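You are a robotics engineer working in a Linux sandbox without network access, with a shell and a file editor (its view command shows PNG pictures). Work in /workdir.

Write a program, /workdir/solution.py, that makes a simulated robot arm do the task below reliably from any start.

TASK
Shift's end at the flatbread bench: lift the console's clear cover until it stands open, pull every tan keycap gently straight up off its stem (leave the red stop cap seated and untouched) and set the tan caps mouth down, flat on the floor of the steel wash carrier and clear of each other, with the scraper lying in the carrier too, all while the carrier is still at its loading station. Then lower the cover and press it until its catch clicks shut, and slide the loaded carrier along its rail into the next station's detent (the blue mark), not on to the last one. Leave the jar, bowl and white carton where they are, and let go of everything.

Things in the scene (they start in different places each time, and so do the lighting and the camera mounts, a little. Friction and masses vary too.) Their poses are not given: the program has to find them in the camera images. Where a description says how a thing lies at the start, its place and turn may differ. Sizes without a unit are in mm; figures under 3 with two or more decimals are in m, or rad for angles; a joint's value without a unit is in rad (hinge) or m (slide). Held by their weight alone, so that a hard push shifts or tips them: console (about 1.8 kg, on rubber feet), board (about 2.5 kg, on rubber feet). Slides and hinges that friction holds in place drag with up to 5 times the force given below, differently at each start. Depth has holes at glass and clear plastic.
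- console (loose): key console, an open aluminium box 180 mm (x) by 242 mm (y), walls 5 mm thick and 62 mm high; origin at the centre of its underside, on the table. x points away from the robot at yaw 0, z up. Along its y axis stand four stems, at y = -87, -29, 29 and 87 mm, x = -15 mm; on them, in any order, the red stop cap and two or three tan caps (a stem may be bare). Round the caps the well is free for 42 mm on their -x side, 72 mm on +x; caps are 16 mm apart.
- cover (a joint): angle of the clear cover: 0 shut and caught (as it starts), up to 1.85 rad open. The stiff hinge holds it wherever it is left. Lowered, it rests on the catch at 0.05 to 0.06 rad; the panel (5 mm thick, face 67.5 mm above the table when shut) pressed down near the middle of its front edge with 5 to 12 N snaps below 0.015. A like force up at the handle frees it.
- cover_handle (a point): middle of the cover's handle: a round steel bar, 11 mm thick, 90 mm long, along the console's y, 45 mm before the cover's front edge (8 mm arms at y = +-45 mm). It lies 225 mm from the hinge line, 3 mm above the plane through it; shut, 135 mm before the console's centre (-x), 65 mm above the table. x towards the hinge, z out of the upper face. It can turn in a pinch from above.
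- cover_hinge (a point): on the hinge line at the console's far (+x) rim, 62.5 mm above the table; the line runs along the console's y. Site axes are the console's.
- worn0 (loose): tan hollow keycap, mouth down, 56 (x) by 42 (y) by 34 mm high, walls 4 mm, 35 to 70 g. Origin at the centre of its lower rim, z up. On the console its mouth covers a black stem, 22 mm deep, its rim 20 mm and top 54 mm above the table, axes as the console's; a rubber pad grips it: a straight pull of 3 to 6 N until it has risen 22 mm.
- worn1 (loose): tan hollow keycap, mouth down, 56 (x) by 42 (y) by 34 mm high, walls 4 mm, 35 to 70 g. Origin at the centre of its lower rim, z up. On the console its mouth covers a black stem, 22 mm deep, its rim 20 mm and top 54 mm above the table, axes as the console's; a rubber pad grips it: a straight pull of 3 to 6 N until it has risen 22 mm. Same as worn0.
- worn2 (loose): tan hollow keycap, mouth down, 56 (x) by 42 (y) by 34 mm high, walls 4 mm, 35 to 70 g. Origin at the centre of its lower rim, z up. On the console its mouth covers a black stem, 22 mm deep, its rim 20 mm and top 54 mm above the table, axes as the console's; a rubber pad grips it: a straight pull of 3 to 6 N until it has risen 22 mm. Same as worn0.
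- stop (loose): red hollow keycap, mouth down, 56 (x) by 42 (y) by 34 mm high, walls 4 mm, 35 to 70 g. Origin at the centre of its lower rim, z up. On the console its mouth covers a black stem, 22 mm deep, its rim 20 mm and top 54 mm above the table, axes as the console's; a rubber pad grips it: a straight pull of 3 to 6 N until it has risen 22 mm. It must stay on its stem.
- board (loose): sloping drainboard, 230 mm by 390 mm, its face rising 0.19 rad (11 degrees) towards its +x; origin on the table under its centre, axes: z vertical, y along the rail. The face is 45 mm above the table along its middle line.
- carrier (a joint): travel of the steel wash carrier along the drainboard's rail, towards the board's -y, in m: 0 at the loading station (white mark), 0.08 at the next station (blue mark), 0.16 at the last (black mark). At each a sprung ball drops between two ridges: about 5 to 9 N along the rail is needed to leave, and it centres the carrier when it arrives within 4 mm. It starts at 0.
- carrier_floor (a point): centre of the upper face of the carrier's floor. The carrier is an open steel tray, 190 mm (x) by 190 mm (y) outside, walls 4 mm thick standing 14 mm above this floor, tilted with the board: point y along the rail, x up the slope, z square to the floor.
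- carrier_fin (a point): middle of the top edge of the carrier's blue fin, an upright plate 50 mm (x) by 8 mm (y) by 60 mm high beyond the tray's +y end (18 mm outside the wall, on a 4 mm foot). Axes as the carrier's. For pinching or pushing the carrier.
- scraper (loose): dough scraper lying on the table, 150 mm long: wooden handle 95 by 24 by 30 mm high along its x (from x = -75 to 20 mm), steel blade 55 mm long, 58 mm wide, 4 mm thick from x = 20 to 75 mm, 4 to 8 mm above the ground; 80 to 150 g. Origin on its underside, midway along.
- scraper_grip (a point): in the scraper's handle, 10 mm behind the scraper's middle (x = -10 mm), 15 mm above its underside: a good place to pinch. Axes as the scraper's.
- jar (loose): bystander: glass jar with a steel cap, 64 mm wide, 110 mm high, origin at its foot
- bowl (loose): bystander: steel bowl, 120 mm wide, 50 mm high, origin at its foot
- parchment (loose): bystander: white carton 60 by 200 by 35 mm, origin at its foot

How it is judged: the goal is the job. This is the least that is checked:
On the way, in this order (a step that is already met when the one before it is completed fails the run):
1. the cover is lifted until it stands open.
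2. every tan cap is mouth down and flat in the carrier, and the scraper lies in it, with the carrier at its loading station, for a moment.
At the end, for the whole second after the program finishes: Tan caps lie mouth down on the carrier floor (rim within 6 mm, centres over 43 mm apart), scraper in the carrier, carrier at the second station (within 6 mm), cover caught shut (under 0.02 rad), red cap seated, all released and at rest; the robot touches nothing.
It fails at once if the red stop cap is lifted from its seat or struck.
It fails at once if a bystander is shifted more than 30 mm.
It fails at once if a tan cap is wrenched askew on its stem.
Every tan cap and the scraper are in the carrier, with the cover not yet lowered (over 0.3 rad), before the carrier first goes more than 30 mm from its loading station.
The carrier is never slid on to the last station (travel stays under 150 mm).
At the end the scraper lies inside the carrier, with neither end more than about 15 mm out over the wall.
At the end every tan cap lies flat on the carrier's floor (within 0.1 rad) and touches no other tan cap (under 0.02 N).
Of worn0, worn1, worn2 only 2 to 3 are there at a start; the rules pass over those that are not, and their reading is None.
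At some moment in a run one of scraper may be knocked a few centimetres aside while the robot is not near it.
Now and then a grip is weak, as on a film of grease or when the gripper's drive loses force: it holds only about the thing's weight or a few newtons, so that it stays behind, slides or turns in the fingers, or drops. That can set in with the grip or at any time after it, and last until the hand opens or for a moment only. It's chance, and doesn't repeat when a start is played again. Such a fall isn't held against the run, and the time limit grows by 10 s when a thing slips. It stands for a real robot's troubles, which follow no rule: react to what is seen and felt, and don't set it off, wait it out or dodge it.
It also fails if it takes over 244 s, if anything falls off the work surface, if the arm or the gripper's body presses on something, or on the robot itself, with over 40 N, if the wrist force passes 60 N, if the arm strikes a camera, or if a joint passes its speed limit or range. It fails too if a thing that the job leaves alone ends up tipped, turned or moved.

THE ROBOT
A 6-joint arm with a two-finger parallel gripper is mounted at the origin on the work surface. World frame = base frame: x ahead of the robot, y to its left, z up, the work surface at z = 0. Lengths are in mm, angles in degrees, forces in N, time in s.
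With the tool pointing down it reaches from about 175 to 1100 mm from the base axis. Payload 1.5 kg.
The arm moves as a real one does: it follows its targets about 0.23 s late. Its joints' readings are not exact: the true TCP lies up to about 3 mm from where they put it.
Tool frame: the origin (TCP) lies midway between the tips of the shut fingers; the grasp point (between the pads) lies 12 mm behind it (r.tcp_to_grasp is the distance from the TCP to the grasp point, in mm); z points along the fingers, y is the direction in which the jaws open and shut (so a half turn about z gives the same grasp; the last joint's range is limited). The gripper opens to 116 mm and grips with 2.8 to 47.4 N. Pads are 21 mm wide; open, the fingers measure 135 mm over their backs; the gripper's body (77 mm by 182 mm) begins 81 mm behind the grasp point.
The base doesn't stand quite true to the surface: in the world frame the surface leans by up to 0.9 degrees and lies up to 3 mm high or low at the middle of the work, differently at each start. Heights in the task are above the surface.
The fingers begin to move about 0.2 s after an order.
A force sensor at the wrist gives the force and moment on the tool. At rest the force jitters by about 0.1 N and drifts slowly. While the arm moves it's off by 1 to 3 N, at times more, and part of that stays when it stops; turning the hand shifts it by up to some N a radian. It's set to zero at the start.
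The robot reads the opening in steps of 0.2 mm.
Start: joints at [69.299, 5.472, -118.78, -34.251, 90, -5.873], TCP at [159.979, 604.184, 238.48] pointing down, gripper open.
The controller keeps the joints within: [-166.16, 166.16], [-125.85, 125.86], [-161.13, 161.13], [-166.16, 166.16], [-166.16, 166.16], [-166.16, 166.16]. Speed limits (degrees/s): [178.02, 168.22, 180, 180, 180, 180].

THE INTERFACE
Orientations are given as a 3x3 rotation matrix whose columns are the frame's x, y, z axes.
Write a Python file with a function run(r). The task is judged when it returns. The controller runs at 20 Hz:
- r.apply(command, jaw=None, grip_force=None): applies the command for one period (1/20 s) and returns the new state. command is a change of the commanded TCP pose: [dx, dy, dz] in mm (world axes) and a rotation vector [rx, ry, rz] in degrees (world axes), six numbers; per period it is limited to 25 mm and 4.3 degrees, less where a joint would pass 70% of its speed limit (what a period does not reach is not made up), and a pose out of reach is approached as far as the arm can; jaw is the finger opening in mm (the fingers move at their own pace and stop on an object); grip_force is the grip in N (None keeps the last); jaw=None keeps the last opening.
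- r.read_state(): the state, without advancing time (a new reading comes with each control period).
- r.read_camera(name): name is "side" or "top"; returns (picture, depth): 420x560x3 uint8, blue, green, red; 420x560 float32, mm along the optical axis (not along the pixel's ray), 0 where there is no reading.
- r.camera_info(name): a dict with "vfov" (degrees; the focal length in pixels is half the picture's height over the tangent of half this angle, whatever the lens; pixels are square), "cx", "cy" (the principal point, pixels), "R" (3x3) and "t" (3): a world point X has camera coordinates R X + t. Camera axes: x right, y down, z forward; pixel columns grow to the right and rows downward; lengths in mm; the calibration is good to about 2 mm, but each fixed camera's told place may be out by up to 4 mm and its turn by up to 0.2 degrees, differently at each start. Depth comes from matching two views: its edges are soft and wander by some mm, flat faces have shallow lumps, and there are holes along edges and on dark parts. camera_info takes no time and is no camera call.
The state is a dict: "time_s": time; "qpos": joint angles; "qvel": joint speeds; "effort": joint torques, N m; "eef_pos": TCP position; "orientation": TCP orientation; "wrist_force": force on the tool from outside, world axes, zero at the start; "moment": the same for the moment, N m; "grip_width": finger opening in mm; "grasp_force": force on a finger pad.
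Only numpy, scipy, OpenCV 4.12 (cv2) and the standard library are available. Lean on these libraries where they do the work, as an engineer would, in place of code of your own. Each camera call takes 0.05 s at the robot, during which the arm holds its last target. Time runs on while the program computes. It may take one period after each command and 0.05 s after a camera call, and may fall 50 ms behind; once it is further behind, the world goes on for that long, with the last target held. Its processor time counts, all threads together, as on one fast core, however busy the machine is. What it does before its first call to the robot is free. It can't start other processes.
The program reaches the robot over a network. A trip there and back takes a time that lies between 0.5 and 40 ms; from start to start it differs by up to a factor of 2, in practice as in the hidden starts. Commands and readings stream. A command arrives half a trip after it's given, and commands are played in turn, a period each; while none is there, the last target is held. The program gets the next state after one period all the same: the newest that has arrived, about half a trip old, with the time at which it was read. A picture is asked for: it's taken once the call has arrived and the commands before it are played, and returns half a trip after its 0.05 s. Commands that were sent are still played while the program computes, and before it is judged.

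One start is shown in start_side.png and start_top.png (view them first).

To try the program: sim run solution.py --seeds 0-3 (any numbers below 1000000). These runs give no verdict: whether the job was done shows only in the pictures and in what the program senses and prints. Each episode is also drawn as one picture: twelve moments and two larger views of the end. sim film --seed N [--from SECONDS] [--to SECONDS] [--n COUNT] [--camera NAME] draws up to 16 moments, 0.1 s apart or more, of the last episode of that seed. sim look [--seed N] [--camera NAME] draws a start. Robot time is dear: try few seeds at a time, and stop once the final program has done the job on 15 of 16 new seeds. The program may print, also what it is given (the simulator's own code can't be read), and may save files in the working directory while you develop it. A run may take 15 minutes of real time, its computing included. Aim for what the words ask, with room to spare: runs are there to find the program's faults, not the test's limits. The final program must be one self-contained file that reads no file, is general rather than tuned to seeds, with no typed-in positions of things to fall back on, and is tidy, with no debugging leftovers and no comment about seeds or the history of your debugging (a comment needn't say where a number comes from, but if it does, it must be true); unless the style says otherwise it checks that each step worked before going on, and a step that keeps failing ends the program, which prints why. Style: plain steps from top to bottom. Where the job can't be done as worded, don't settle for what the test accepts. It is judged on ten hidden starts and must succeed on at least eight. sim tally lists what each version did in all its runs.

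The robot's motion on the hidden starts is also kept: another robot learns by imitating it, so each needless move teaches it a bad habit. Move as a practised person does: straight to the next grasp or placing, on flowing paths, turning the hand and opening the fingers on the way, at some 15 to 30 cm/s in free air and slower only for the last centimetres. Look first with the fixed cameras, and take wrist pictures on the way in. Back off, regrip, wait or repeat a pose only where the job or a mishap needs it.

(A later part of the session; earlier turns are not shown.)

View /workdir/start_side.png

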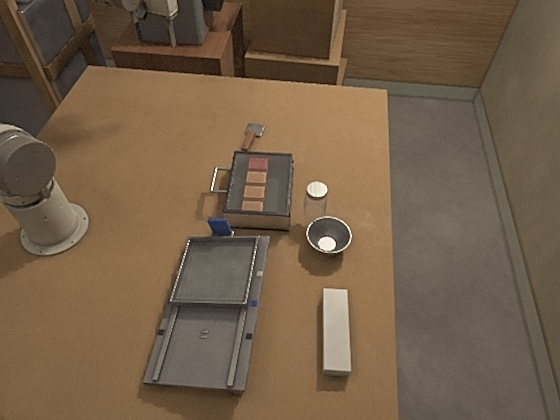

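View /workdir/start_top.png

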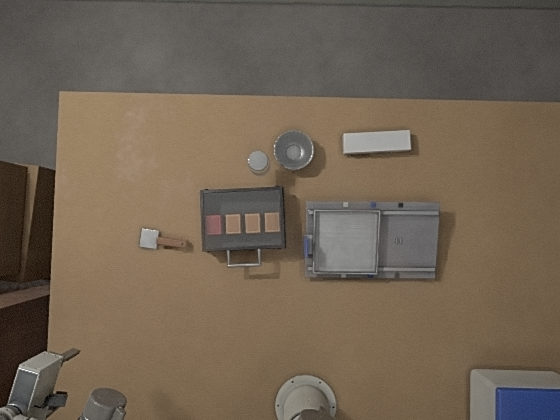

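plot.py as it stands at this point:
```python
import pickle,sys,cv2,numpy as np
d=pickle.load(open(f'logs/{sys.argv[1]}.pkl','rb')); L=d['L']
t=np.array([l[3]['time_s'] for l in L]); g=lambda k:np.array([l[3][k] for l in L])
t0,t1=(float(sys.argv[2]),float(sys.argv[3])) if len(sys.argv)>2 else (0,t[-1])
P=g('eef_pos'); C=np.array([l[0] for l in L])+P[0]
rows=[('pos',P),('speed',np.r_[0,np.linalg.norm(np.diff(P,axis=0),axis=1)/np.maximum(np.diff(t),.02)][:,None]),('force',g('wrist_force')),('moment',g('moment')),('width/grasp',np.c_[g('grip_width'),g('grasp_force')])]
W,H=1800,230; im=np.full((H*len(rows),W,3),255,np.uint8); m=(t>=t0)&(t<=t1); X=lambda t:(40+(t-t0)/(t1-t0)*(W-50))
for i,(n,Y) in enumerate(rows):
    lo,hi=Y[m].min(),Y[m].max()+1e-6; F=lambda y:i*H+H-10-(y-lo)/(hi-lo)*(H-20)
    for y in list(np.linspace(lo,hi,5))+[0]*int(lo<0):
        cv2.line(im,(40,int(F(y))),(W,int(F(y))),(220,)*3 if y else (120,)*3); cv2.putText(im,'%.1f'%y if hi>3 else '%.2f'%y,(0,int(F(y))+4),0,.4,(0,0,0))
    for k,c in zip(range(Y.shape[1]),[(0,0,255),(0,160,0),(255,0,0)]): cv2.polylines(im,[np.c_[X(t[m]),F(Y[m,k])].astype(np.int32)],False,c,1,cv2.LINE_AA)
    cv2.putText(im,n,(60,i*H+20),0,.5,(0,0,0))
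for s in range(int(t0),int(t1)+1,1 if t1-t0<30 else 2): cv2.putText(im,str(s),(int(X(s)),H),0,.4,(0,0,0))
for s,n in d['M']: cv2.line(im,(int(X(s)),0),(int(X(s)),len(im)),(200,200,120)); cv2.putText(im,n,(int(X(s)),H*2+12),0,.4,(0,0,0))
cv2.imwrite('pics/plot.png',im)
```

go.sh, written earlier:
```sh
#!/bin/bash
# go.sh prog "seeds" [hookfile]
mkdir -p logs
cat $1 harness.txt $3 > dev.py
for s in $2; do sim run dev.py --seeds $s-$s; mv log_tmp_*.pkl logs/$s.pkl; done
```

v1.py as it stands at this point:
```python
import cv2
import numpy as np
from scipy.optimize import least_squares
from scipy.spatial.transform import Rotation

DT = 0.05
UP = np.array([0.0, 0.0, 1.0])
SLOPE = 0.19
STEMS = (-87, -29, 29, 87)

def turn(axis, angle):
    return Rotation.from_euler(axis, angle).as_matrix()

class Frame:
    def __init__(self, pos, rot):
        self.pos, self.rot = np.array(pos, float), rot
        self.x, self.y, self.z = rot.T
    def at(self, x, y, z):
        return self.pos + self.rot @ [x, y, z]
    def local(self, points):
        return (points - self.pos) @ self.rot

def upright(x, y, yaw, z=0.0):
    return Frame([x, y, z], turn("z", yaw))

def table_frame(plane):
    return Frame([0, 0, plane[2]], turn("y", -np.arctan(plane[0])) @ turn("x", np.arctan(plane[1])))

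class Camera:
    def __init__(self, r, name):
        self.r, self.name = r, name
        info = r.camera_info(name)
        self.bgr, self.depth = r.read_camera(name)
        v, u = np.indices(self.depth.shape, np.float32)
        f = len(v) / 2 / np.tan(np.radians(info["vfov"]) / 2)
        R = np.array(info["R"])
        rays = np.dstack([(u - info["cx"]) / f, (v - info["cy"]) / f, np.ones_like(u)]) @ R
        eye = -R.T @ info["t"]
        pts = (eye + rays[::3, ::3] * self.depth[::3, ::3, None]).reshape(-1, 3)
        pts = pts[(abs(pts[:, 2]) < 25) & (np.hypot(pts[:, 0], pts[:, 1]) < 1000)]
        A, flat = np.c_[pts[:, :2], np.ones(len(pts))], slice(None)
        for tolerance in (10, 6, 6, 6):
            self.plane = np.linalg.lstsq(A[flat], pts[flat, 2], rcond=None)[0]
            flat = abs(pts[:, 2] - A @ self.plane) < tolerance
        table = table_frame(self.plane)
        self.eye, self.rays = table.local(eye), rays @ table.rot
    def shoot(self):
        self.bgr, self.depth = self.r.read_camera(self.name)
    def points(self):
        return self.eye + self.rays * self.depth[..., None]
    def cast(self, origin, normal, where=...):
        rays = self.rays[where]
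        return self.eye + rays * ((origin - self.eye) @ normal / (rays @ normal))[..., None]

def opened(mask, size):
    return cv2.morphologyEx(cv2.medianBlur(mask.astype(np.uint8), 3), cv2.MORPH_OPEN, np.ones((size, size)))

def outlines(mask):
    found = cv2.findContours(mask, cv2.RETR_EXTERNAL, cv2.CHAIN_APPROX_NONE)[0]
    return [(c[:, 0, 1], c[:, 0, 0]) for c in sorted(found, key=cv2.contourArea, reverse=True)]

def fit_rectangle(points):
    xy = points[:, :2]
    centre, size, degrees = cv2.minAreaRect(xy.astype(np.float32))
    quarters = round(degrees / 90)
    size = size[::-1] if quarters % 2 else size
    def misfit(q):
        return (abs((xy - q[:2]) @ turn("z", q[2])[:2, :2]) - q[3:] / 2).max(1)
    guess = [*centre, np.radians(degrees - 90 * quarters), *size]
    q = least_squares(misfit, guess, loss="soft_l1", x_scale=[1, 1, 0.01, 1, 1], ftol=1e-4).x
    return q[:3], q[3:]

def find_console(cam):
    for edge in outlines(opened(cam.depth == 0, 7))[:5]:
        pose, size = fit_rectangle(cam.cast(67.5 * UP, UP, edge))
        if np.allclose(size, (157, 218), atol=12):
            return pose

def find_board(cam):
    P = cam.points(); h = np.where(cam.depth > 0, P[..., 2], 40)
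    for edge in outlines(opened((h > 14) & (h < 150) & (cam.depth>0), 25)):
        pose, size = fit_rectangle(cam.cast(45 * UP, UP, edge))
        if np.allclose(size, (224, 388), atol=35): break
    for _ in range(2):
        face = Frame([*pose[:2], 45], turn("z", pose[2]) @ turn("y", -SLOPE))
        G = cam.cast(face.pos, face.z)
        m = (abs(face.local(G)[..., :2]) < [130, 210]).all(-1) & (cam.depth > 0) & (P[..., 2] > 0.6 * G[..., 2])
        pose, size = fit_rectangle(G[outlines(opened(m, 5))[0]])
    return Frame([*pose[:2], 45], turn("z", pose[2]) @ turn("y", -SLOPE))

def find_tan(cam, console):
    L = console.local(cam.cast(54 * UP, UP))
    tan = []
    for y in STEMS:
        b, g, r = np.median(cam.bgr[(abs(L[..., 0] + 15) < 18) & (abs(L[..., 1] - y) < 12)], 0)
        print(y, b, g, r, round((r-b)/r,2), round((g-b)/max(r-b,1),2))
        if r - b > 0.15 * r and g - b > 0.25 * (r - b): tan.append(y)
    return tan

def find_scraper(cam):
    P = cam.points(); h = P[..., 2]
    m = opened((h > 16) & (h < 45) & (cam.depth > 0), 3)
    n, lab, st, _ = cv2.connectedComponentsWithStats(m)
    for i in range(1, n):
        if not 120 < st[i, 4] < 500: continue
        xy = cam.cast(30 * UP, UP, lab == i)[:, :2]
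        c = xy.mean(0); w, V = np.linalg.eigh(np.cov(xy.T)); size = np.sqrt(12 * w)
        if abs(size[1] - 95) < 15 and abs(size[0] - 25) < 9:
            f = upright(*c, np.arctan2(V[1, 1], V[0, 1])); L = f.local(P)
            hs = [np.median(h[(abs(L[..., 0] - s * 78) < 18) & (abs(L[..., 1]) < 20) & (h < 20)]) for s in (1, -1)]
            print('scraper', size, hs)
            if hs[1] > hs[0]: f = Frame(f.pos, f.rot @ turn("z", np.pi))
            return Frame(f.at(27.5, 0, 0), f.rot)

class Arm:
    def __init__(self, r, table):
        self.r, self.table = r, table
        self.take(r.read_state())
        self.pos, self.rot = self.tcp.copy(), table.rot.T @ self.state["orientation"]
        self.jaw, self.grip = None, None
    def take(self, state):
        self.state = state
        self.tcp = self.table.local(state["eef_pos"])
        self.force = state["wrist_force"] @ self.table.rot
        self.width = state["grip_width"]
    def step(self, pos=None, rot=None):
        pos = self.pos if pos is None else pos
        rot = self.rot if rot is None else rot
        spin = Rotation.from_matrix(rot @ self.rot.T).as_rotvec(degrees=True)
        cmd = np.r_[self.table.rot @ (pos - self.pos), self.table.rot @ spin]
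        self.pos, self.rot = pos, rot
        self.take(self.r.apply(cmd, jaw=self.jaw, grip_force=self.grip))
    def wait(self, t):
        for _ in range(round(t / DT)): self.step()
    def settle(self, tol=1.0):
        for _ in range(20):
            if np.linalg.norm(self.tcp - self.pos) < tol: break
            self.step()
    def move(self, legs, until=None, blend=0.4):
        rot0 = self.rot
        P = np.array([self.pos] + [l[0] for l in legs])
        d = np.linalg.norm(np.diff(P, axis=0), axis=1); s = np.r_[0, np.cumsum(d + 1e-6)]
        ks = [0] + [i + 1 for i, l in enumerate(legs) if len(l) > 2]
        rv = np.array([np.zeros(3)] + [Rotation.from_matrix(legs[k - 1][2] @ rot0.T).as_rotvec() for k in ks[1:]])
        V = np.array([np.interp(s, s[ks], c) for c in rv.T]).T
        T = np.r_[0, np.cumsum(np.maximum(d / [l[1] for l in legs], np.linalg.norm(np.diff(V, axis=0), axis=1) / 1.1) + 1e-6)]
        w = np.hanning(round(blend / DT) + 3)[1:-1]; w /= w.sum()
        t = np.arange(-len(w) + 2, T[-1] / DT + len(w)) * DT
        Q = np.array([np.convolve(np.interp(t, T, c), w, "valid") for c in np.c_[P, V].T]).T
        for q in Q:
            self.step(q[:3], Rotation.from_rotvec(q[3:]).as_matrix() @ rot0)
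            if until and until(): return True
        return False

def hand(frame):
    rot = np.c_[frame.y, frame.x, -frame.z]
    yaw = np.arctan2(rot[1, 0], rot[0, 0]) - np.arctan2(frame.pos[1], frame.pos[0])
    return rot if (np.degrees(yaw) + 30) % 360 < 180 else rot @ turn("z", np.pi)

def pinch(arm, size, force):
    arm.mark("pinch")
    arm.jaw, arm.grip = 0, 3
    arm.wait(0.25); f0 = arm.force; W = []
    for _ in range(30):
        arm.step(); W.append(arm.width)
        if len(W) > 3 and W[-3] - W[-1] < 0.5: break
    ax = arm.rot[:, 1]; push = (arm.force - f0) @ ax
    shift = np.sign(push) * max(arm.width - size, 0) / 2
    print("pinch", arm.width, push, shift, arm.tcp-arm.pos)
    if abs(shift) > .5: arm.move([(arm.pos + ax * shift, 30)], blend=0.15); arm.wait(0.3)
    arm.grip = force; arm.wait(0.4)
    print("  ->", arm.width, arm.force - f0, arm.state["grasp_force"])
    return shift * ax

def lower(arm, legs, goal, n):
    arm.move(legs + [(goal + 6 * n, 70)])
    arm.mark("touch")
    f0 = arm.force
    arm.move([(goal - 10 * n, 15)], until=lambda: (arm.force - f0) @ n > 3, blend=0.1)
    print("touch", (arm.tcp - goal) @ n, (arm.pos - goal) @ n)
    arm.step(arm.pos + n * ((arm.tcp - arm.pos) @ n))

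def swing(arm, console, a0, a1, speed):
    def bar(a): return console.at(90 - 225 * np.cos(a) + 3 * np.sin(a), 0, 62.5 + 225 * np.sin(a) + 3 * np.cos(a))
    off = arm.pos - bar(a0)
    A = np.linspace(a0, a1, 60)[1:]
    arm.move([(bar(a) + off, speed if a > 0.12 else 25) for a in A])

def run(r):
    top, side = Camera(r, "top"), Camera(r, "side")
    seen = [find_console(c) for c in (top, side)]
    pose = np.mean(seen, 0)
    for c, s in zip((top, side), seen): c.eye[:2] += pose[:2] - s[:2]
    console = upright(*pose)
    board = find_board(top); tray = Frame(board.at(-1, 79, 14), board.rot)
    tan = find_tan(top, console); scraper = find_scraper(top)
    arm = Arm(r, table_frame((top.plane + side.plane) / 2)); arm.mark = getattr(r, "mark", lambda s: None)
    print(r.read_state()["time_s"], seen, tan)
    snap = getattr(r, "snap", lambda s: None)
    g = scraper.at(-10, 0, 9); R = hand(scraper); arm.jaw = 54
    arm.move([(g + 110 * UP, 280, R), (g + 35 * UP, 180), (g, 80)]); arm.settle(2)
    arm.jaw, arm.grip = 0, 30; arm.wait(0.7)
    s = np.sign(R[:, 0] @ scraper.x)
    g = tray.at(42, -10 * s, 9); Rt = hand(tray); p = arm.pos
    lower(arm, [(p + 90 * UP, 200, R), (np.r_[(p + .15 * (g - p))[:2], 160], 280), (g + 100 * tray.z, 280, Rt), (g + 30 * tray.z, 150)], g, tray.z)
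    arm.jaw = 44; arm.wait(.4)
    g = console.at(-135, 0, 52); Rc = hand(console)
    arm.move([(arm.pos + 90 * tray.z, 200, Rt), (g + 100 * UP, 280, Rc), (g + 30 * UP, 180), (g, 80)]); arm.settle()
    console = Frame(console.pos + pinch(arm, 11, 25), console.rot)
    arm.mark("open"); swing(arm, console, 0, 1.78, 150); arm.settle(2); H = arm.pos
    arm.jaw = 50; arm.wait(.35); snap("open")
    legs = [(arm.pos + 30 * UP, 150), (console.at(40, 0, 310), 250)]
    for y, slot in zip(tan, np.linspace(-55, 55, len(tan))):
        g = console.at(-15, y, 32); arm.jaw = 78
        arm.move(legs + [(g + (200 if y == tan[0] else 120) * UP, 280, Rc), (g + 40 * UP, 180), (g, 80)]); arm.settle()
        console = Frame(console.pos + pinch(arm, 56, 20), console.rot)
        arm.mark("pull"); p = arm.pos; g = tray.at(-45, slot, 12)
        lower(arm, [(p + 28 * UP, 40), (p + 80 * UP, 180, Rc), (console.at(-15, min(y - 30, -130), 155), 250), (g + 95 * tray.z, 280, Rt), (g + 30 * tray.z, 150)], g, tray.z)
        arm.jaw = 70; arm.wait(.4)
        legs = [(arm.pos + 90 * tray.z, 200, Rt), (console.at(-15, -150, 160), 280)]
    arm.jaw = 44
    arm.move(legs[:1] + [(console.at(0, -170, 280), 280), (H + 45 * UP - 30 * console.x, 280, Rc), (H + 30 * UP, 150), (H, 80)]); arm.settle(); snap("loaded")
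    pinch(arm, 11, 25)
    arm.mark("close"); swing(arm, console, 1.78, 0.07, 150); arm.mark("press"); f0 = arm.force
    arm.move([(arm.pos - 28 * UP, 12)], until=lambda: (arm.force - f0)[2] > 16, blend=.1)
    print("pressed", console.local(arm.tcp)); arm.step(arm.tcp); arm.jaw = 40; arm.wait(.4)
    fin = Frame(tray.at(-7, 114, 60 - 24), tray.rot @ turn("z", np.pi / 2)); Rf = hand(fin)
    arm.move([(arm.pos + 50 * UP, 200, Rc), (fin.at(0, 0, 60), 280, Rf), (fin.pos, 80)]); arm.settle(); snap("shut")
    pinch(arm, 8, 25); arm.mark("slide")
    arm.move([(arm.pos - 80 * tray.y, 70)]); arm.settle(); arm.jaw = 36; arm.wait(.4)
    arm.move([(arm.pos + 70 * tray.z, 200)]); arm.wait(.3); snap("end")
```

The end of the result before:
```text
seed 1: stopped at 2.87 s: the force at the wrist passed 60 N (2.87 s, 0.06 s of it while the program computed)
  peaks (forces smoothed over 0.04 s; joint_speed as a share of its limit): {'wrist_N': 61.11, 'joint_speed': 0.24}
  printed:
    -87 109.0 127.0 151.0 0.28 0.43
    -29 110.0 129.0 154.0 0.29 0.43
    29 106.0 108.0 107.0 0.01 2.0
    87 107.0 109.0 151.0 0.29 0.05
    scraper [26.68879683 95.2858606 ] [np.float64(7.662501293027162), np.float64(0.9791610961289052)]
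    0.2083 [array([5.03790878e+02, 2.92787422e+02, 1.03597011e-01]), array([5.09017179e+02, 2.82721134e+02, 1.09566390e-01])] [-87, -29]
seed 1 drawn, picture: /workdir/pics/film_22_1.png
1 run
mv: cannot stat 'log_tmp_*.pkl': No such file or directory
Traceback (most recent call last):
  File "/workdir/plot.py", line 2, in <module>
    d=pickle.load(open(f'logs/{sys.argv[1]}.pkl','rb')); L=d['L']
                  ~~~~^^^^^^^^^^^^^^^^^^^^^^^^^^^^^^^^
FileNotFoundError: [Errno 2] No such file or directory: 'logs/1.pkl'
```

```bash
cd /workdir; sim film --seed 1 --from 1.4 --to 2.9 --n 6
```

View /workdir/pics/film_22_1.png

```text
picture: /workdir/pics/part_0_1.png
```

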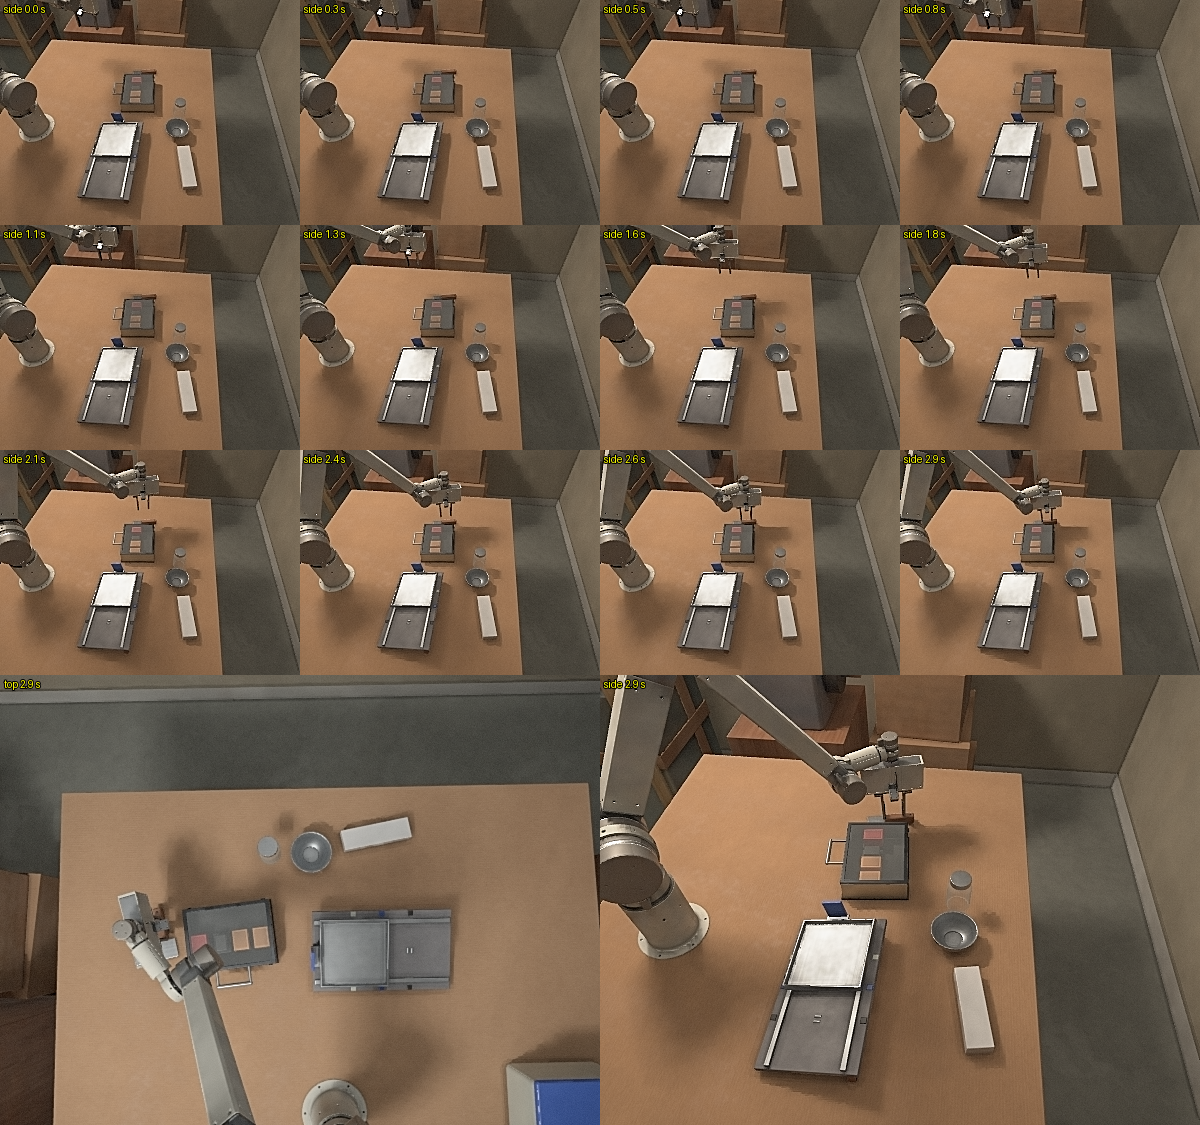

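```bash
cd /workdir; sed -i 's/R = hand(scraper); arm.jaw = 54/R = hand(Frame(scraper.pos, scraper.rot @ turn("z", np.pi \/ 2))); arm.jaw = 54/' v1.py
cat > harness.txt <<'E'

import pickle as _pk, traceback as _tb
_run = run
class _R:
    def __init__(s, r):
        s.r=r; s.cmd=np.zeros(3); s.tcp_to_grasp=r.tcp_to_grasp; s.t=0; s.hook=globals().get('_hook'); s.f=open('log_tmp.pkl','wb',buffering=0)
        s.put('info',{n:r.camera_info(n) for n in('top','side')})
    def put(s,k,v): s.f.write(_pk.dumps((k,v)))
    def apply(s,c,jaw=None,grip_force=None):
        if s.hook: c,jaw,grip_force=s.hook(s,c,jaw,grip_force)
        st=s.r.apply(c,jaw=jaw,grip_force=grip_force); s.cmd=s.cmd+c[:3]; s.t=st['time_s']; s.st=st; s.put('L',(s.cmd,jaw,grip_force,st)); return st
    def read_state(s): return s.r.read_state()
    def camera_info(s,n): return s.r.camera_info(n)
    def read_camera(s,n):
        o=s.r.read_camera(n); s.put('S',(s.t,n,o)); return o
    def mark(s,m): s.put('M',(s.t,m))
    def snap(s,m): s.read_camera('top'); s.read_camera('side')
def run(r):
    w=_R(r); globals()['_W']=w
    try: _run(w)
    except Exception: print(_tb.format_exc())
E
cat > lg.py <<'E'
import pickle,numpy as np
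np.set_printoptions(precision=2,suppress=True,linewidth=200)
def load(s):
    d=dict(L=[],M=[],S=[],info=[]); f=open(f'logs/{s}.pkl','rb')
    while True:
        try: k,v=pickle.load(f)
        except Exception: break
        d[k].append(v)
    d['info']=d['info'][0]; return d
if __name__=='__main__':
    import sys
    d=load(sys.argv[1]); p0=d['L'][0][3]['eef_pos']
    for c,j,g,s in d['L'][::int(sys.argv[4]) if len(sys.argv)>4 else 1]:
        if float(sys.argv[2])<=s['time_s']<=float(sys.argv[3]): print('%.2f'%s['time_s'],s['eef_pos'],c+p0-s['eef_pos'],s['wrist_force'],s['moment'],j,g,'%.1f %.1f'%(s['grip_width'],s['grasp_force']))
E
sed -i "s/^d=pickle.load.*/from lg import load; d=load(sys.argv[1]); L=d['L']/" plot.py; sed -i 's/log_tmp_\*/log_tmp/' go.sh
./go.sh v1.py 1; python3 plot.py 1
```

View /workdir/pics/plot.png

```text
seed 1: stopped at 21.57 s: the force at the wrist passed 60 N (21.57 s, 0.05 s of it while the program computed)
  peaks (forces smoothed over 0.04 s; joint_speed as a share of its limit): {'wrist_N': 65.61, 'joint_speed': 0.41}
  printed:
    -87 109.0 127.0 151.0 0.28 0.43
    -29 110.0 129.0 154.0 0.29 0.43
    29 106.0 108.0 107.0 0.01 2.0
    87 107.0 109.0 151.0 0.29 0.05
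    scraper [26.68879683 95.2858606 ] [np.float64(7.662501293027162), np.float64(0.9791610961289052)]
    0.2 [array([5.03790878e+02, 2.92787422e+02, 1.03597011e-01]), array([5.09017179e+02, 2.82721134e+02, 1.09566390e-01])] [-87, -29]
    touch 2.9845815403657485 -2.2499922656322506
    pinch 12.261000000000001 -5.931159195752088 -0.6305000000000005 [-0.6778313   0.37103995  0.37458227]
      -> 10.251 [-5.67848099 -2.3665584   9.02063434] 24.989957408542978
seed 1 drawn, picture: /workdir/pics/film_23_1.png
1 run
```

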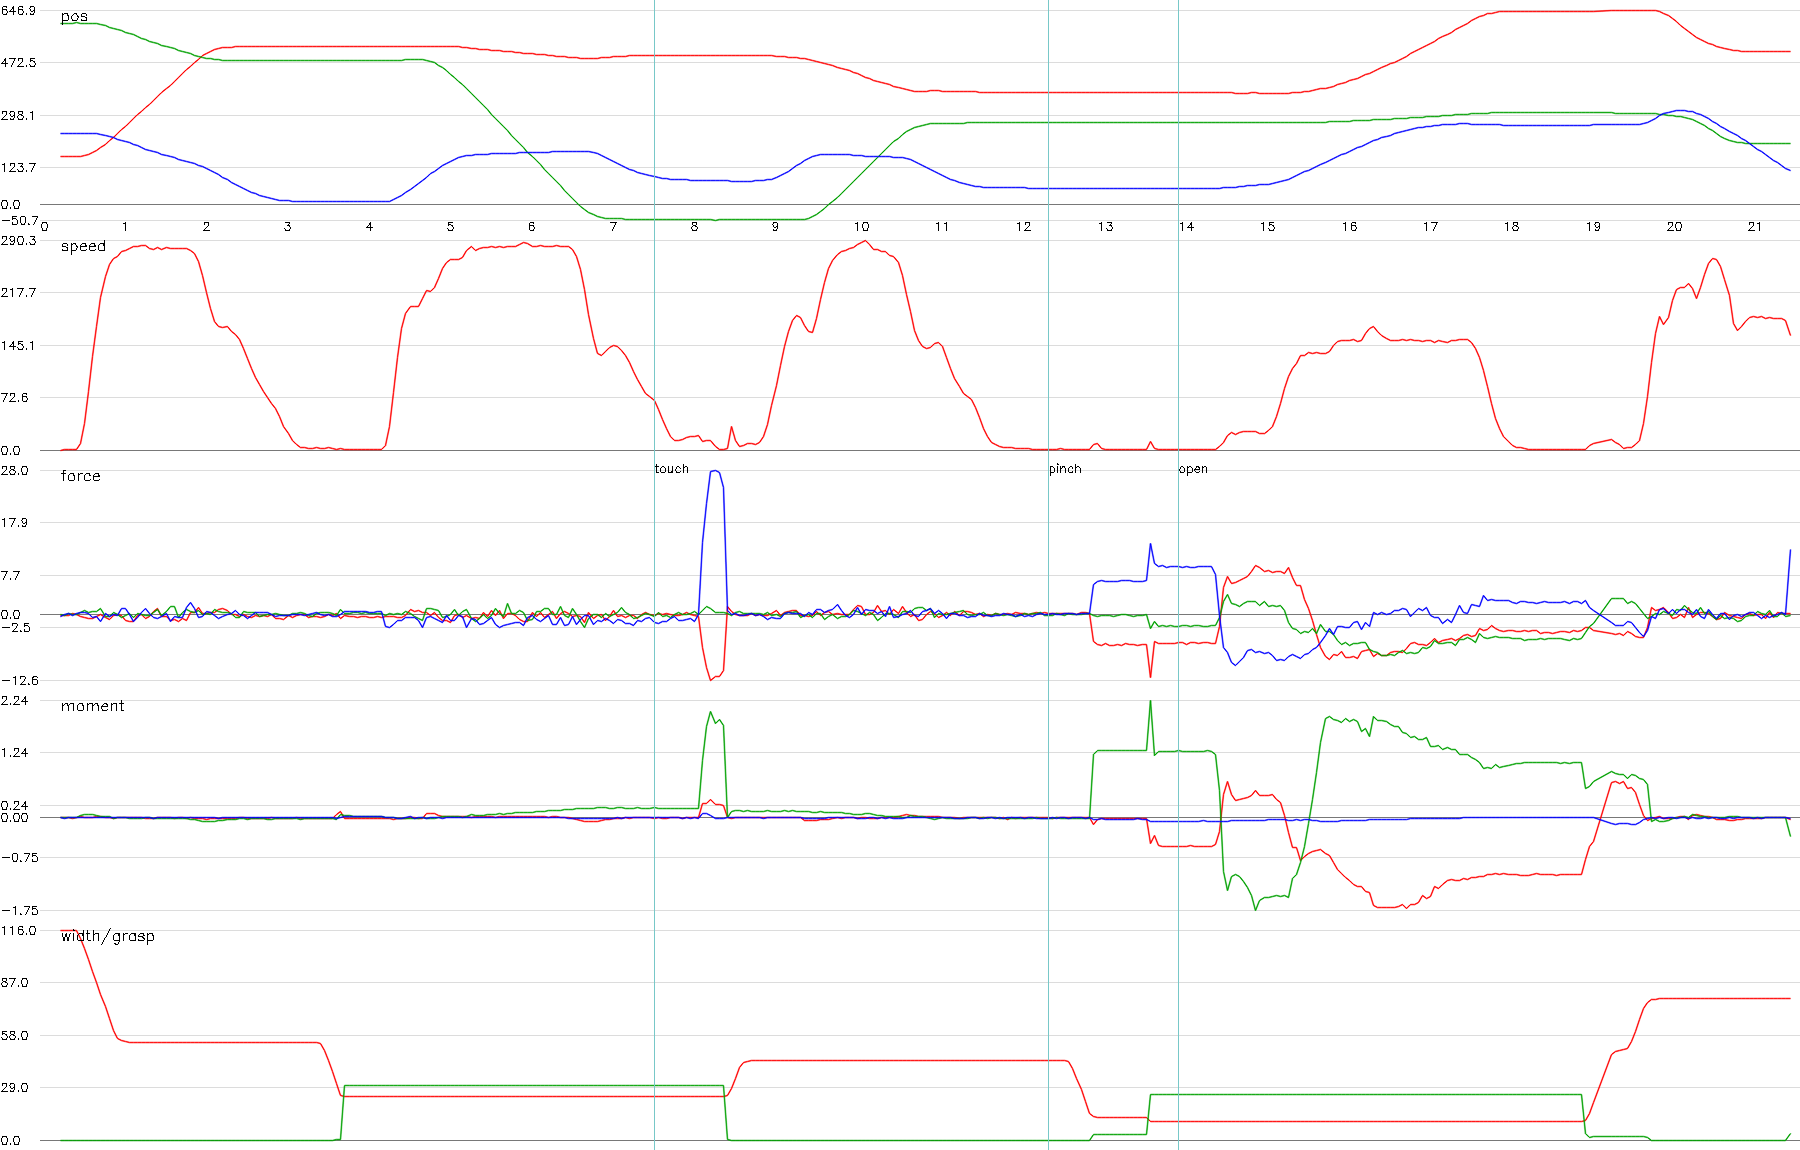

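```bash
cd /workdir; sim film --seed 1 --from 13 --to 21.5 --n 12 --camera side; python3 lg.py 1 7.8 8.7;  python3 lg.py 1 12.4 16.5
```

View /workdir/pics/part_1_1.png

```text
picture: /workdir/pics/part_1_1.png
7.80 [495.31 -49.78  84.4 ] [-0.51 -0.8  -5.34] [-0.09  0.06 -0.4 ] [-0.    0.17  0.  ] 0 30 23.9 29.9
7.85 [495.34 -49.99  83.78] [-0.41 -0.59 -5.46] [-0.15  0.47 -1.01] [-0.    0.17 -0.  ] 0 30 23.9 29.9
7.90 [495.37 -50.12  83.08] [-0.31 -0.47 -5.5 ] [ 0.05  0.09 -1.01] [-0.01  0.17 -0.01] 0 30 23.9 29.9
7.95 [495.31 -50.18  82.23] [-0.12 -0.4  -5.39] [ 0.48  0.04 -0.85] [-0.    0.17 -0.  ] 0 30 23.9 29.9
8.00 [495.22 -50.2   81.29] [ 0.1  -0.38 -5.19] [ 0.08  0.33 -0.66] [ 0.    0.17 -0.01] 0 30 23.9 29.9
8.05 [495.15 -50.18  80.36] [ 0.3 -0.4 -5. ] [-0.23  0.63 -1.22] [-0.    0.18 -0.  ] 0 30 23.9 29.9
8.10 [495.03 -50.17  79.39] [ 0.56 -0.42 -4.76] [-0.39  0.    0.08] [ 0.01  0.17 -0.01] 0 30 23.9 29.9
8.15 [495.59 -50.28  79.19] [ 0.12 -0.31 -5.3 ] [-6.29  0.91 14.07] [0.28 1.09 0.09] 0 30 23.9 29.9
8.20 [496.24 -50.46  79.23] [-1.44 -0.13 -0.18] [-10.1    1.52  21.6 ] [0.28 1.74 0.07] 0 30 23.9 29.9
8.25 [496.85 -50.64  79.25] [-2.05  0.06 -0.21] [-12.61   1.24  27.73] [0.34 2.02 0.04] 44 30 23.9 30.0
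8.30 [497.07 -50.7   79.21] [-2.27  0.11 -0.17] [-11.87   0.47  28.01] [ 0.25  1.78 -0.01] 44 30 23.9 30.1
8.35 [497.1  -50.7   79.24] [-2.3   0.11 -0.2 ] [-11.97   0.53  27.47] [ 0.25  1.87 -0.01] 44 30 23.9 30.1
8.40 [497.11 -50.68  79.27] [-2.31  0.1  -0.22] [-10.73   0.44  24.65] [ 0.23  1.76 -0.01] 44 30 23.9 30.0
8.45 [496.98 -50.62  79.25] [-2.18  0.04 -0.2 ] [1.59 0.3  0.83] [0.01 0.01 0.  ] 44 30 24.3 0.1
8.50 [495.82 -50.34  78.14] [-1.01 -0.24  0.9 ] [ 0.62 -0.04  0.06] [-0.02  0.12 -0.  ] 44 30 28.3 0.0
8.55 [495.32 -50.19  77.68] [-0.52 -0.39  1.36] [0.02 0.51 0.21] [0.01 0.13 0.  ] 44 30 34.0 0.0
8.60 [495.1  -50.14  77.69] [-0.3  -0.44  1.35] [-0.16  0.58 -0.15] [0.01 0.13 0.  ] 44 30 39.8 0.0
8.65 [494.99 -50.12  77.95] [-0.22 -0.46  1.28] [-0.07  0.28 -0.09] [0.01 0.13 0.  ] 44 30 42.6 0.0
8.70 [494.99 -50.13  78.38] [-0.38 -0.46  1.71] [-0.12  0.23 -0.01] [0.   0.13 0.  ] 44 30 43.4 0.0
12.40 [373.02 273.88  55.44] [-0.14 -0.52 -0.81] [ 0.27 -0.16  0.13] [ 0.01 -0.01 -0.01] 44 30 44.0 0.0
12.45 [373.02 273.9   55.44] [-0.14 -0.54 -0.81] [ 0.3  -0.11  0.26] [-0.01 -0.01  0.  ] 0 3 44.0 0.0
12.50 [373.01 273.91  55.44] [-0.13 -0.55 -0.81] [ 0.3   0.19 -0.03] [ 0.  0. -0.] 0 3 44.0 0.0
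12.55 [372.97 273.87  55.4 ] [-0.09 -0.5  -0.77] [0.22 0.05 0.13] [ 0.   -0.01 -0.  ] 0 3 44.0 0.0
12.60 [373.01 273.9   55.44] [-0.13 -0.54 -0.81] [ 0.2  -0.07  0.28] [ 0.   -0.01 -0.  ] 0 3 44.0 0.0
12.65 [373.   273.9   55.43] [-0.12 -0.54 -0.8 ] [0.23 0.19 0.3 ] [ 0.   -0.01 -0.01] 0 3 43.4 0.0
12.70 [372.98 273.91  55.41] [-0.1  -0.54 -0.78] [0.19 0.07 0.3 ] [ 0.01 -0.01 -0.  ] 0 3 39.6 0.0
12.75 [373.02 273.91  55.44] [-0.14 -0.54 -0.81] [ 0.08 -0.01  0.03] [ 0.01 -0.02 -0.  ] 0 3 34.0 0.0
12.80 [372.98 273.89  55.41] [-0.1  -0.53 -0.78] [0.39 0.15 0.27] [ 0.   -0.01 -0.  ] 0 3 27.7 0.0
12.85 [373.   273.88  55.4 ] [-0.12 -0.52 -0.77] [0.39 0.29 0.35] [ 0.   -0.01 -0.01] 0 3 21.3 0.0
12.90 [372.99 273.89  55.41] [-0.11 -0.52 -0.78] [0.3  0.22 0.23] [ 0.   -0.01  0.  ] 0 3 14.7 0.0
12.95 [372.63 273.84  55.26] [ 0.25 -0.48 -0.63] [-5.26 -0.23  5.84] [-0.12  1.19 -0.02] 0 3 13.1 2.9
13.00 [372.28 273.77  55.05] [ 0.6  -0.4  -0.42] [-5.77 -0.39  6.36] [-0.03  1.27 -0.03] 0 3 12.5 3.0
13.05 [372.18 273.73  55.01] [ 0.7  -0.37 -0.38] [-5.98 -0.13  6.61] [-0.01  1.29 -0.02] 0 3 12.3 3.0
13.10 [372.2  273.75  55.02] [ 0.68 -0.38 -0.39] [-5.6  -0.22  6.47] [-0.01  1.28 -0.03] 0 3 12.3 3.0
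13.15 [372.18 273.74  55.02] [ 0.61 -0.39 -0.39] [-5.92 -0.17  6.42] [-0.01  1.28 -0.03] 0 3 12.3 3.0
13.20 [372.18 273.75  55.01] [ 0.39 -0.41 -0.38] [-5.84 -0.29  6.52] [-0.01  1.29 -0.03] 0 3 12.3 3.0
13.25 [372.2  273.75  55.02] [ 0.15 -0.44 -0.38] [-5.76 -0.08  6.51] [-0.02  1.27 -0.03] 0 3 12.3 3.0
13.30 [372.15 273.75  54.99] [ 0.11 -0.45 -0.35] [-5.93  0.1   6.65] [-0.01  1.28 -0.03] 0 3 12.3 3.0
13.35 [372.19 273.76  55.04] [ 0.06 -0.46 -0.4 ] [-5.63  0.15  6.57] [-0.01  1.28 -0.03] 0 3 12.3 3.0
13.40 [372.21 273.77  55.04] [ 0.04 -0.47 -0.4 ] [-5.78 -0.06  6.59] [-0.01  1.28 -0.03] 0 3 12.3 3.0
13.45 [372.19 273.76  55.05] [ 0.07 -0.47 -0.41] [-5.67 -0.38  6.43] [-0.02  1.28 -0.03] 0 3 12.3 3.0
13.50 [372.18 273.73  55.  ] [ 0.07 -0.44 -0.36] [-5.85 -0.11  6.53] [-0.01  1.28 -0.02] 0 3 12.3 3.0
13.55 [372.21 273.73  55.01] [ 0.05 -0.44 -0.37] [-5.68 -0.06  6.39] [-0.02  1.28 -0.03] 0 3 12.3 3.0
13.60 [372.2  273.74  55.01] [ 0.06 -0.44 -0.37] [-5.67  0.05  6.63] [-0.01  1.28 -0.03] 0 3 12.3 3.0
13.65 [371.65 273.78  54.78] [ 0.6  -0.48 -0.15] [-12.2   -2.64  13.76] [-0.49  2.24 -0.07] 0 25 10.3 25.1
13.70 [371.59 273.8   54.82] [ 0.66 -0.5  -0.18] [-5.12 -1.38  9.96] [-0.34  1.18 -0.06] 0 25 10.3 25.0
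13.75 [371.59 273.79  54.82] [ 0.67 -0.5  -0.18] [-5.53 -2.27  9.43] [-0.54  1.26 -0.07] 0 25 10.3 25.0
13.80 [371.61 273.82  54.85] [ 0.64 -0.52 -0.21] [-5.47 -2.1   9.45] [-0.54  1.26 -0.06] 0 25 10.3 25.0
13.85 [371.64 273.83  54.87] [ 0.62 -0.53 -0.23] [-5.54 -2.19  9.24] [-0.54  1.27 -0.06] 0 25 10.3 25.0
13.90 [371.59 273.83  54.83] [ 0.67 -0.53 -0.2 ] [-5.48 -2.07  9.36] [-0.54  1.26 -0.06] 0 25 10.3 25.0
13.95 [371.62 273.83  54.83] [ 0.64 -0.53 -0.19] [-5.52 -2.31  9.43] [-0.54  1.27 -0.06] 0 25 10.3 25.0
14.00 [371.58 273.8   54.83] [ 0.67 -0.5  -0.19] [-5.32 -2.18  9.39] [-0.54  1.27 -0.06] 0 25 10.3 25.0
14.05 [371.62 273.85  54.86] [ 0.64 -0.55 -0.2 ] [-5.33 -2.05  9.23] [-0.54  1.26 -0.06] 0 25 10.3 25.0
14.10 [371.58 273.83  54.82] [ 0.68 -0.53 -0.04] [-5.78 -2.05  9.39] [-0.54  1.26 -0.07] 0 25 10.3 25.0
14.15 [371.59 273.84  54.85] [ 0.68 -0.54  0.2 ] [-5.37 -2.27  9.23] [-0.54  1.27 -0.06] 0 25 10.3 25.0
14.20 [371.61 273.85  54.86] [ 0.68 -0.55  0.69] [-5.4  -2.1   9.23] [-0.54  1.26 -0.06] 0 25 10.3 25.0
14.25 [371.58 273.82  54.82] [ 0.74 -0.51  1.48] [-5.52 -2.12  9.42] [-0.54  1.27 -0.06] 0 25 10.3 25.0
14.30 [371.62 273.83  54.85] [ 0.75 -0.53  2.42] [-5.37 -2.23  9.35] [-0.54  1.27 -0.06] 0 25 10.3 25.0
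14.35 [371.59 273.81  54.81] [ 0.83 -0.5   3.59] [-5.42 -2.34  9.37] [-0.54  1.27 -0.07] 0 25 10.3 25.0
14.40 [371.58 273.81  54.81] [ 0.9  -0.49  4.82] [-5.46 -2.16  9.33] [-0.54  1.26 -0.06] 0 25 10.3 25.0
14.45 [371.6  273.81  54.87] [ 0.95 -0.5   6.01] [-5.55 -2.05  7.84] [-0.51  1.2  -0.06] 0 25 10.3 25.0
14.50 [371.59 273.81  55.13] [ 1.02 -0.48  7.  ] [-2.19 -0.51 -0.19] [-0.27  0.52 -0.07] 0 25 10.3 25.0
14.55 [371.5  273.68  55.63] [ 1.19 -0.35  7.74] [ 5.25  2.67 -6.3 ] [ 0.45 -1.01 -0.07] 0 25 10.3 25.0
14.60 [371.54 273.64  56.67] [ 1.23 -0.31  7.96] [ 7.49  3.94 -7.32] [ 0.68 -1.38 -0.08] 0 25 10.3 25.0
14.65 [371.37 273.48  57.82] [ 1.51 -0.14  8.05] [ 6.02  2.14 -9.2 ] [ 0.44 -1.11 -0.06] 0 25 10.3 25.0
14.70 [371.01 273.22  58.81] [1.96 0.13 8.31] [ 6.33  1.94 -9.78] [ 0.33 -1.07 -0.05] 0 25 10.3 25.0
14.75 [371.01 273.21  60.04] [2.07 0.15 8.32] [ 6.56  1.69 -9.  ] [ 0.34 -1.12 -0.05] 0 25 10.3 25.0
14.80 [371.09 273.19  61.31] [2.1  0.18 8.3 ] [ 6.95  2.1  -8.17] [ 0.36 -1.22 -0.05] 0 25 10.3 25.0
14.85 [371.17 273.2   62.58] [2.15 0.18 8.36] [ 7.44  2.48 -6.86] [ 0.38 -1.33 -0.05] 0 25 10.3 25.0
14.90 [371.23 273.22  63.84] [2.28 0.18 8.75] [ 8.41  2.55 -6.66] [ 0.43 -1.48 -0.05] 0 25 10.3 25.0
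14.95 [371.29 273.22  65.11] [2.53 0.21 9.85] [ 9.54  2.67 -7.21] [ 0.51 -1.75 -0.04] 0 25 10.3 25.0
15.00 [371.15 273.15  66.27] [ 3.15  0.32 12.07] [ 9.12  1.89 -7.03] [ 0.41 -1.57 -0.05] 0 25 10.3 25.0
15.05 [370.73 272.94  67.29] [ 4.32  0.61 15.62] [ 8.35  2.64 -7.49] [ 0.42 -1.52 -0.04] 0 25 10.3 25.0
15.10 [370.32 272.72  68.52] [ 5.77  0.93 20.08] [ 8.58  1.64 -7.33] [ 0.43 -1.52 -0.03] 0 25 10.3 25.0
15.15 [369.81 272.43  70.07] [ 7.64  1.35 25.1 ] [ 8.13  1.84 -7.91] [ 0.44 -1.5  -0.03] 0 25 10.3 25.0
15.20 [369.53 272.29  72.35] [ 9.55  1.65 29.87] [ 8.41  1.54 -8.78] [ 0.35 -1.48 -0.02] 0 25 10.3 25.0
15.25 [369.68 272.26  75.57] [11.3   1.87 33.85] [ 8.47  1.78 -8.66] [ 0.29 -1.5  -0.03] 0 25 10.3 25.0
15.30 [370.21 272.38  79.78] [12.92  1.97 36.81] [ 7.98  0.86 -8.9 ] [ 0.04 -1.47 -0.04] 0 25 10.3 25.0
15.35 [371.   272.54  84.82] [14.51  2.04 38.87] [ 9.11 -1.58 -8.16] [-0.27 -1.52 -0.04] 0 25 10.3 25.0
15.40 [371.8  272.81  90.36] [16.32  2.04 40.33] [ 7.28 -2.71 -7.66] [-0.57 -1.16 -0.05] 0 25 10.3 25.0
15.45 [372.73 273.13  96.26] [18.23  2.01 41.35] [ 5.62 -2.78 -8.16] [-0.56 -1.08 -0.04] 0 25 10.3 25.0
15.50 [374.23 273.36 102.59] [19.8   2.09 41.85] [ 5.73 -3.64 -8.37] [-0.81 -0.85 -0.05] 0 25 10.3 25.0
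15.55 [375.86 273.56 108.94] [21.45  2.24 42.21] [ 3.05 -3.22 -7.59] [-0.73 -0.54 -0.04] 0 25 10.3 25.0
15.60 [377.75 273.76 115.37] [23.08  2.4  42.38] [ 1.14 -3.39 -7.47] [-0.69 -0.11 -0.04] 0 25 10.3 25.0
15.65 [379.79 273.92 121.7 ] [24.77  2.63 42.53] [-1.17 -2.72 -6.78] [-0.65  0.35 -0.05] 0 25 10.3 25.0
15.70 [382.08 274.18 128.03] [26.43  2.78 42.55] [-3.75 -3.67 -6.25] [-0.62  0.85 -0.06] 0 25 10.3 25.0
15.75 [384.51 274.43 134.22] [28.15  2.96 42.57] [-6.24 -1.91 -5.33] [-0.61  1.44 -0.07] 0 25 10.3 25.0
15.80 [387.15 274.82 140.37] [29.87  3.02 42.49] [-7.99 -3.14 -4.08] [-0.68  1.88 -0.08] 0 25 10.3 25.0
15.85 [390.14 275.2  146.46] [31.43  3.12 42.32] [-8.57 -3.19 -2.6 ] [-0.73  1.92 -0.07] 0 25 10.3 25.0
15.90 [393.76 275.65 152.73] [32.56  3.17 41.82] [-7.76 -3.78 -3.89] [-0.86  1.86 -0.07] 0 25 10.3 25.0
15.95 [397.79 276.19 159.05] [33.47  3.14 41.1 ] [-7.78 -4.92 -2.25] [-0.99  1.85 -0.07] 0 25 10.3 25.0
16.00 [402.06 276.73 165.24] [34.31  3.14 40.35] [-7.16 -5.7  -2.22] [-1.05  1.81 -0.06] 0 25 10.3 25.0
16.05 [406.52 277.26 171.31] [35.14  3.17 39.54] [-8.26 -5.33 -2.48] [-1.14  1.88 -0.06] 0 25 10.3 25.0
16.10 [411.14 277.86 177.24] [35.99  3.15 38.7 ] [-8.34 -5.96 -2.41] [-1.19  1.83 -0.05] 0 25 10.3 25.0
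16.15 [416.01 278.44 183.07] [36.75  3.16 37.76] [-8.16 -5.47 -1.44] [-1.27  1.87 -0.05] 0 25 10.3 25.0
16.20 [420.97 279.06 188.63] [37.59  3.15 36.9 ] [-8.46 -5.5  -1.32] [-1.3   1.84 -0.04] 0 25 10.3 25.0
16.25 [426.17 279.67 194.14] [38.33  3.16 35.89] [-7.05 -5.38 -2.93] [-1.3   1.64 -0.05] 0 25 10.3 25.0
16.30 [431.64 280.38 199.99] [38.95  3.1  34.35] [-6.99 -5.35 -1.56] [-1.39  1.69 -0.05] 0 25 10.3 25.0
16.35 [437.32 281.08 206.13] [39.51  3.06 32.31] [-6.8  -6.64 -2.25] [-1.42  1.54 -0.04] 0 25 10.3 25.0
16.40 [443.16 281.83 212.27] [40.02  2.98 30.05] [-8.09 -7.18  0.51] [-1.67  1.92 -0.03] 0 25 10.3 25.0
16.45 [449.17 282.51 217.84] [40.5   2.98 28.16] [-7.39 -7.23  0.05] [-1.7   1.85 -0.04] 0 25 10.3 25.0
16.50 [455.26 283.26 222.83] [41.01  2.94 26.62] [-7.84 -7.96  0.35] [-1.71  1.84 -0.03] 0 25 10.3 25.0
```

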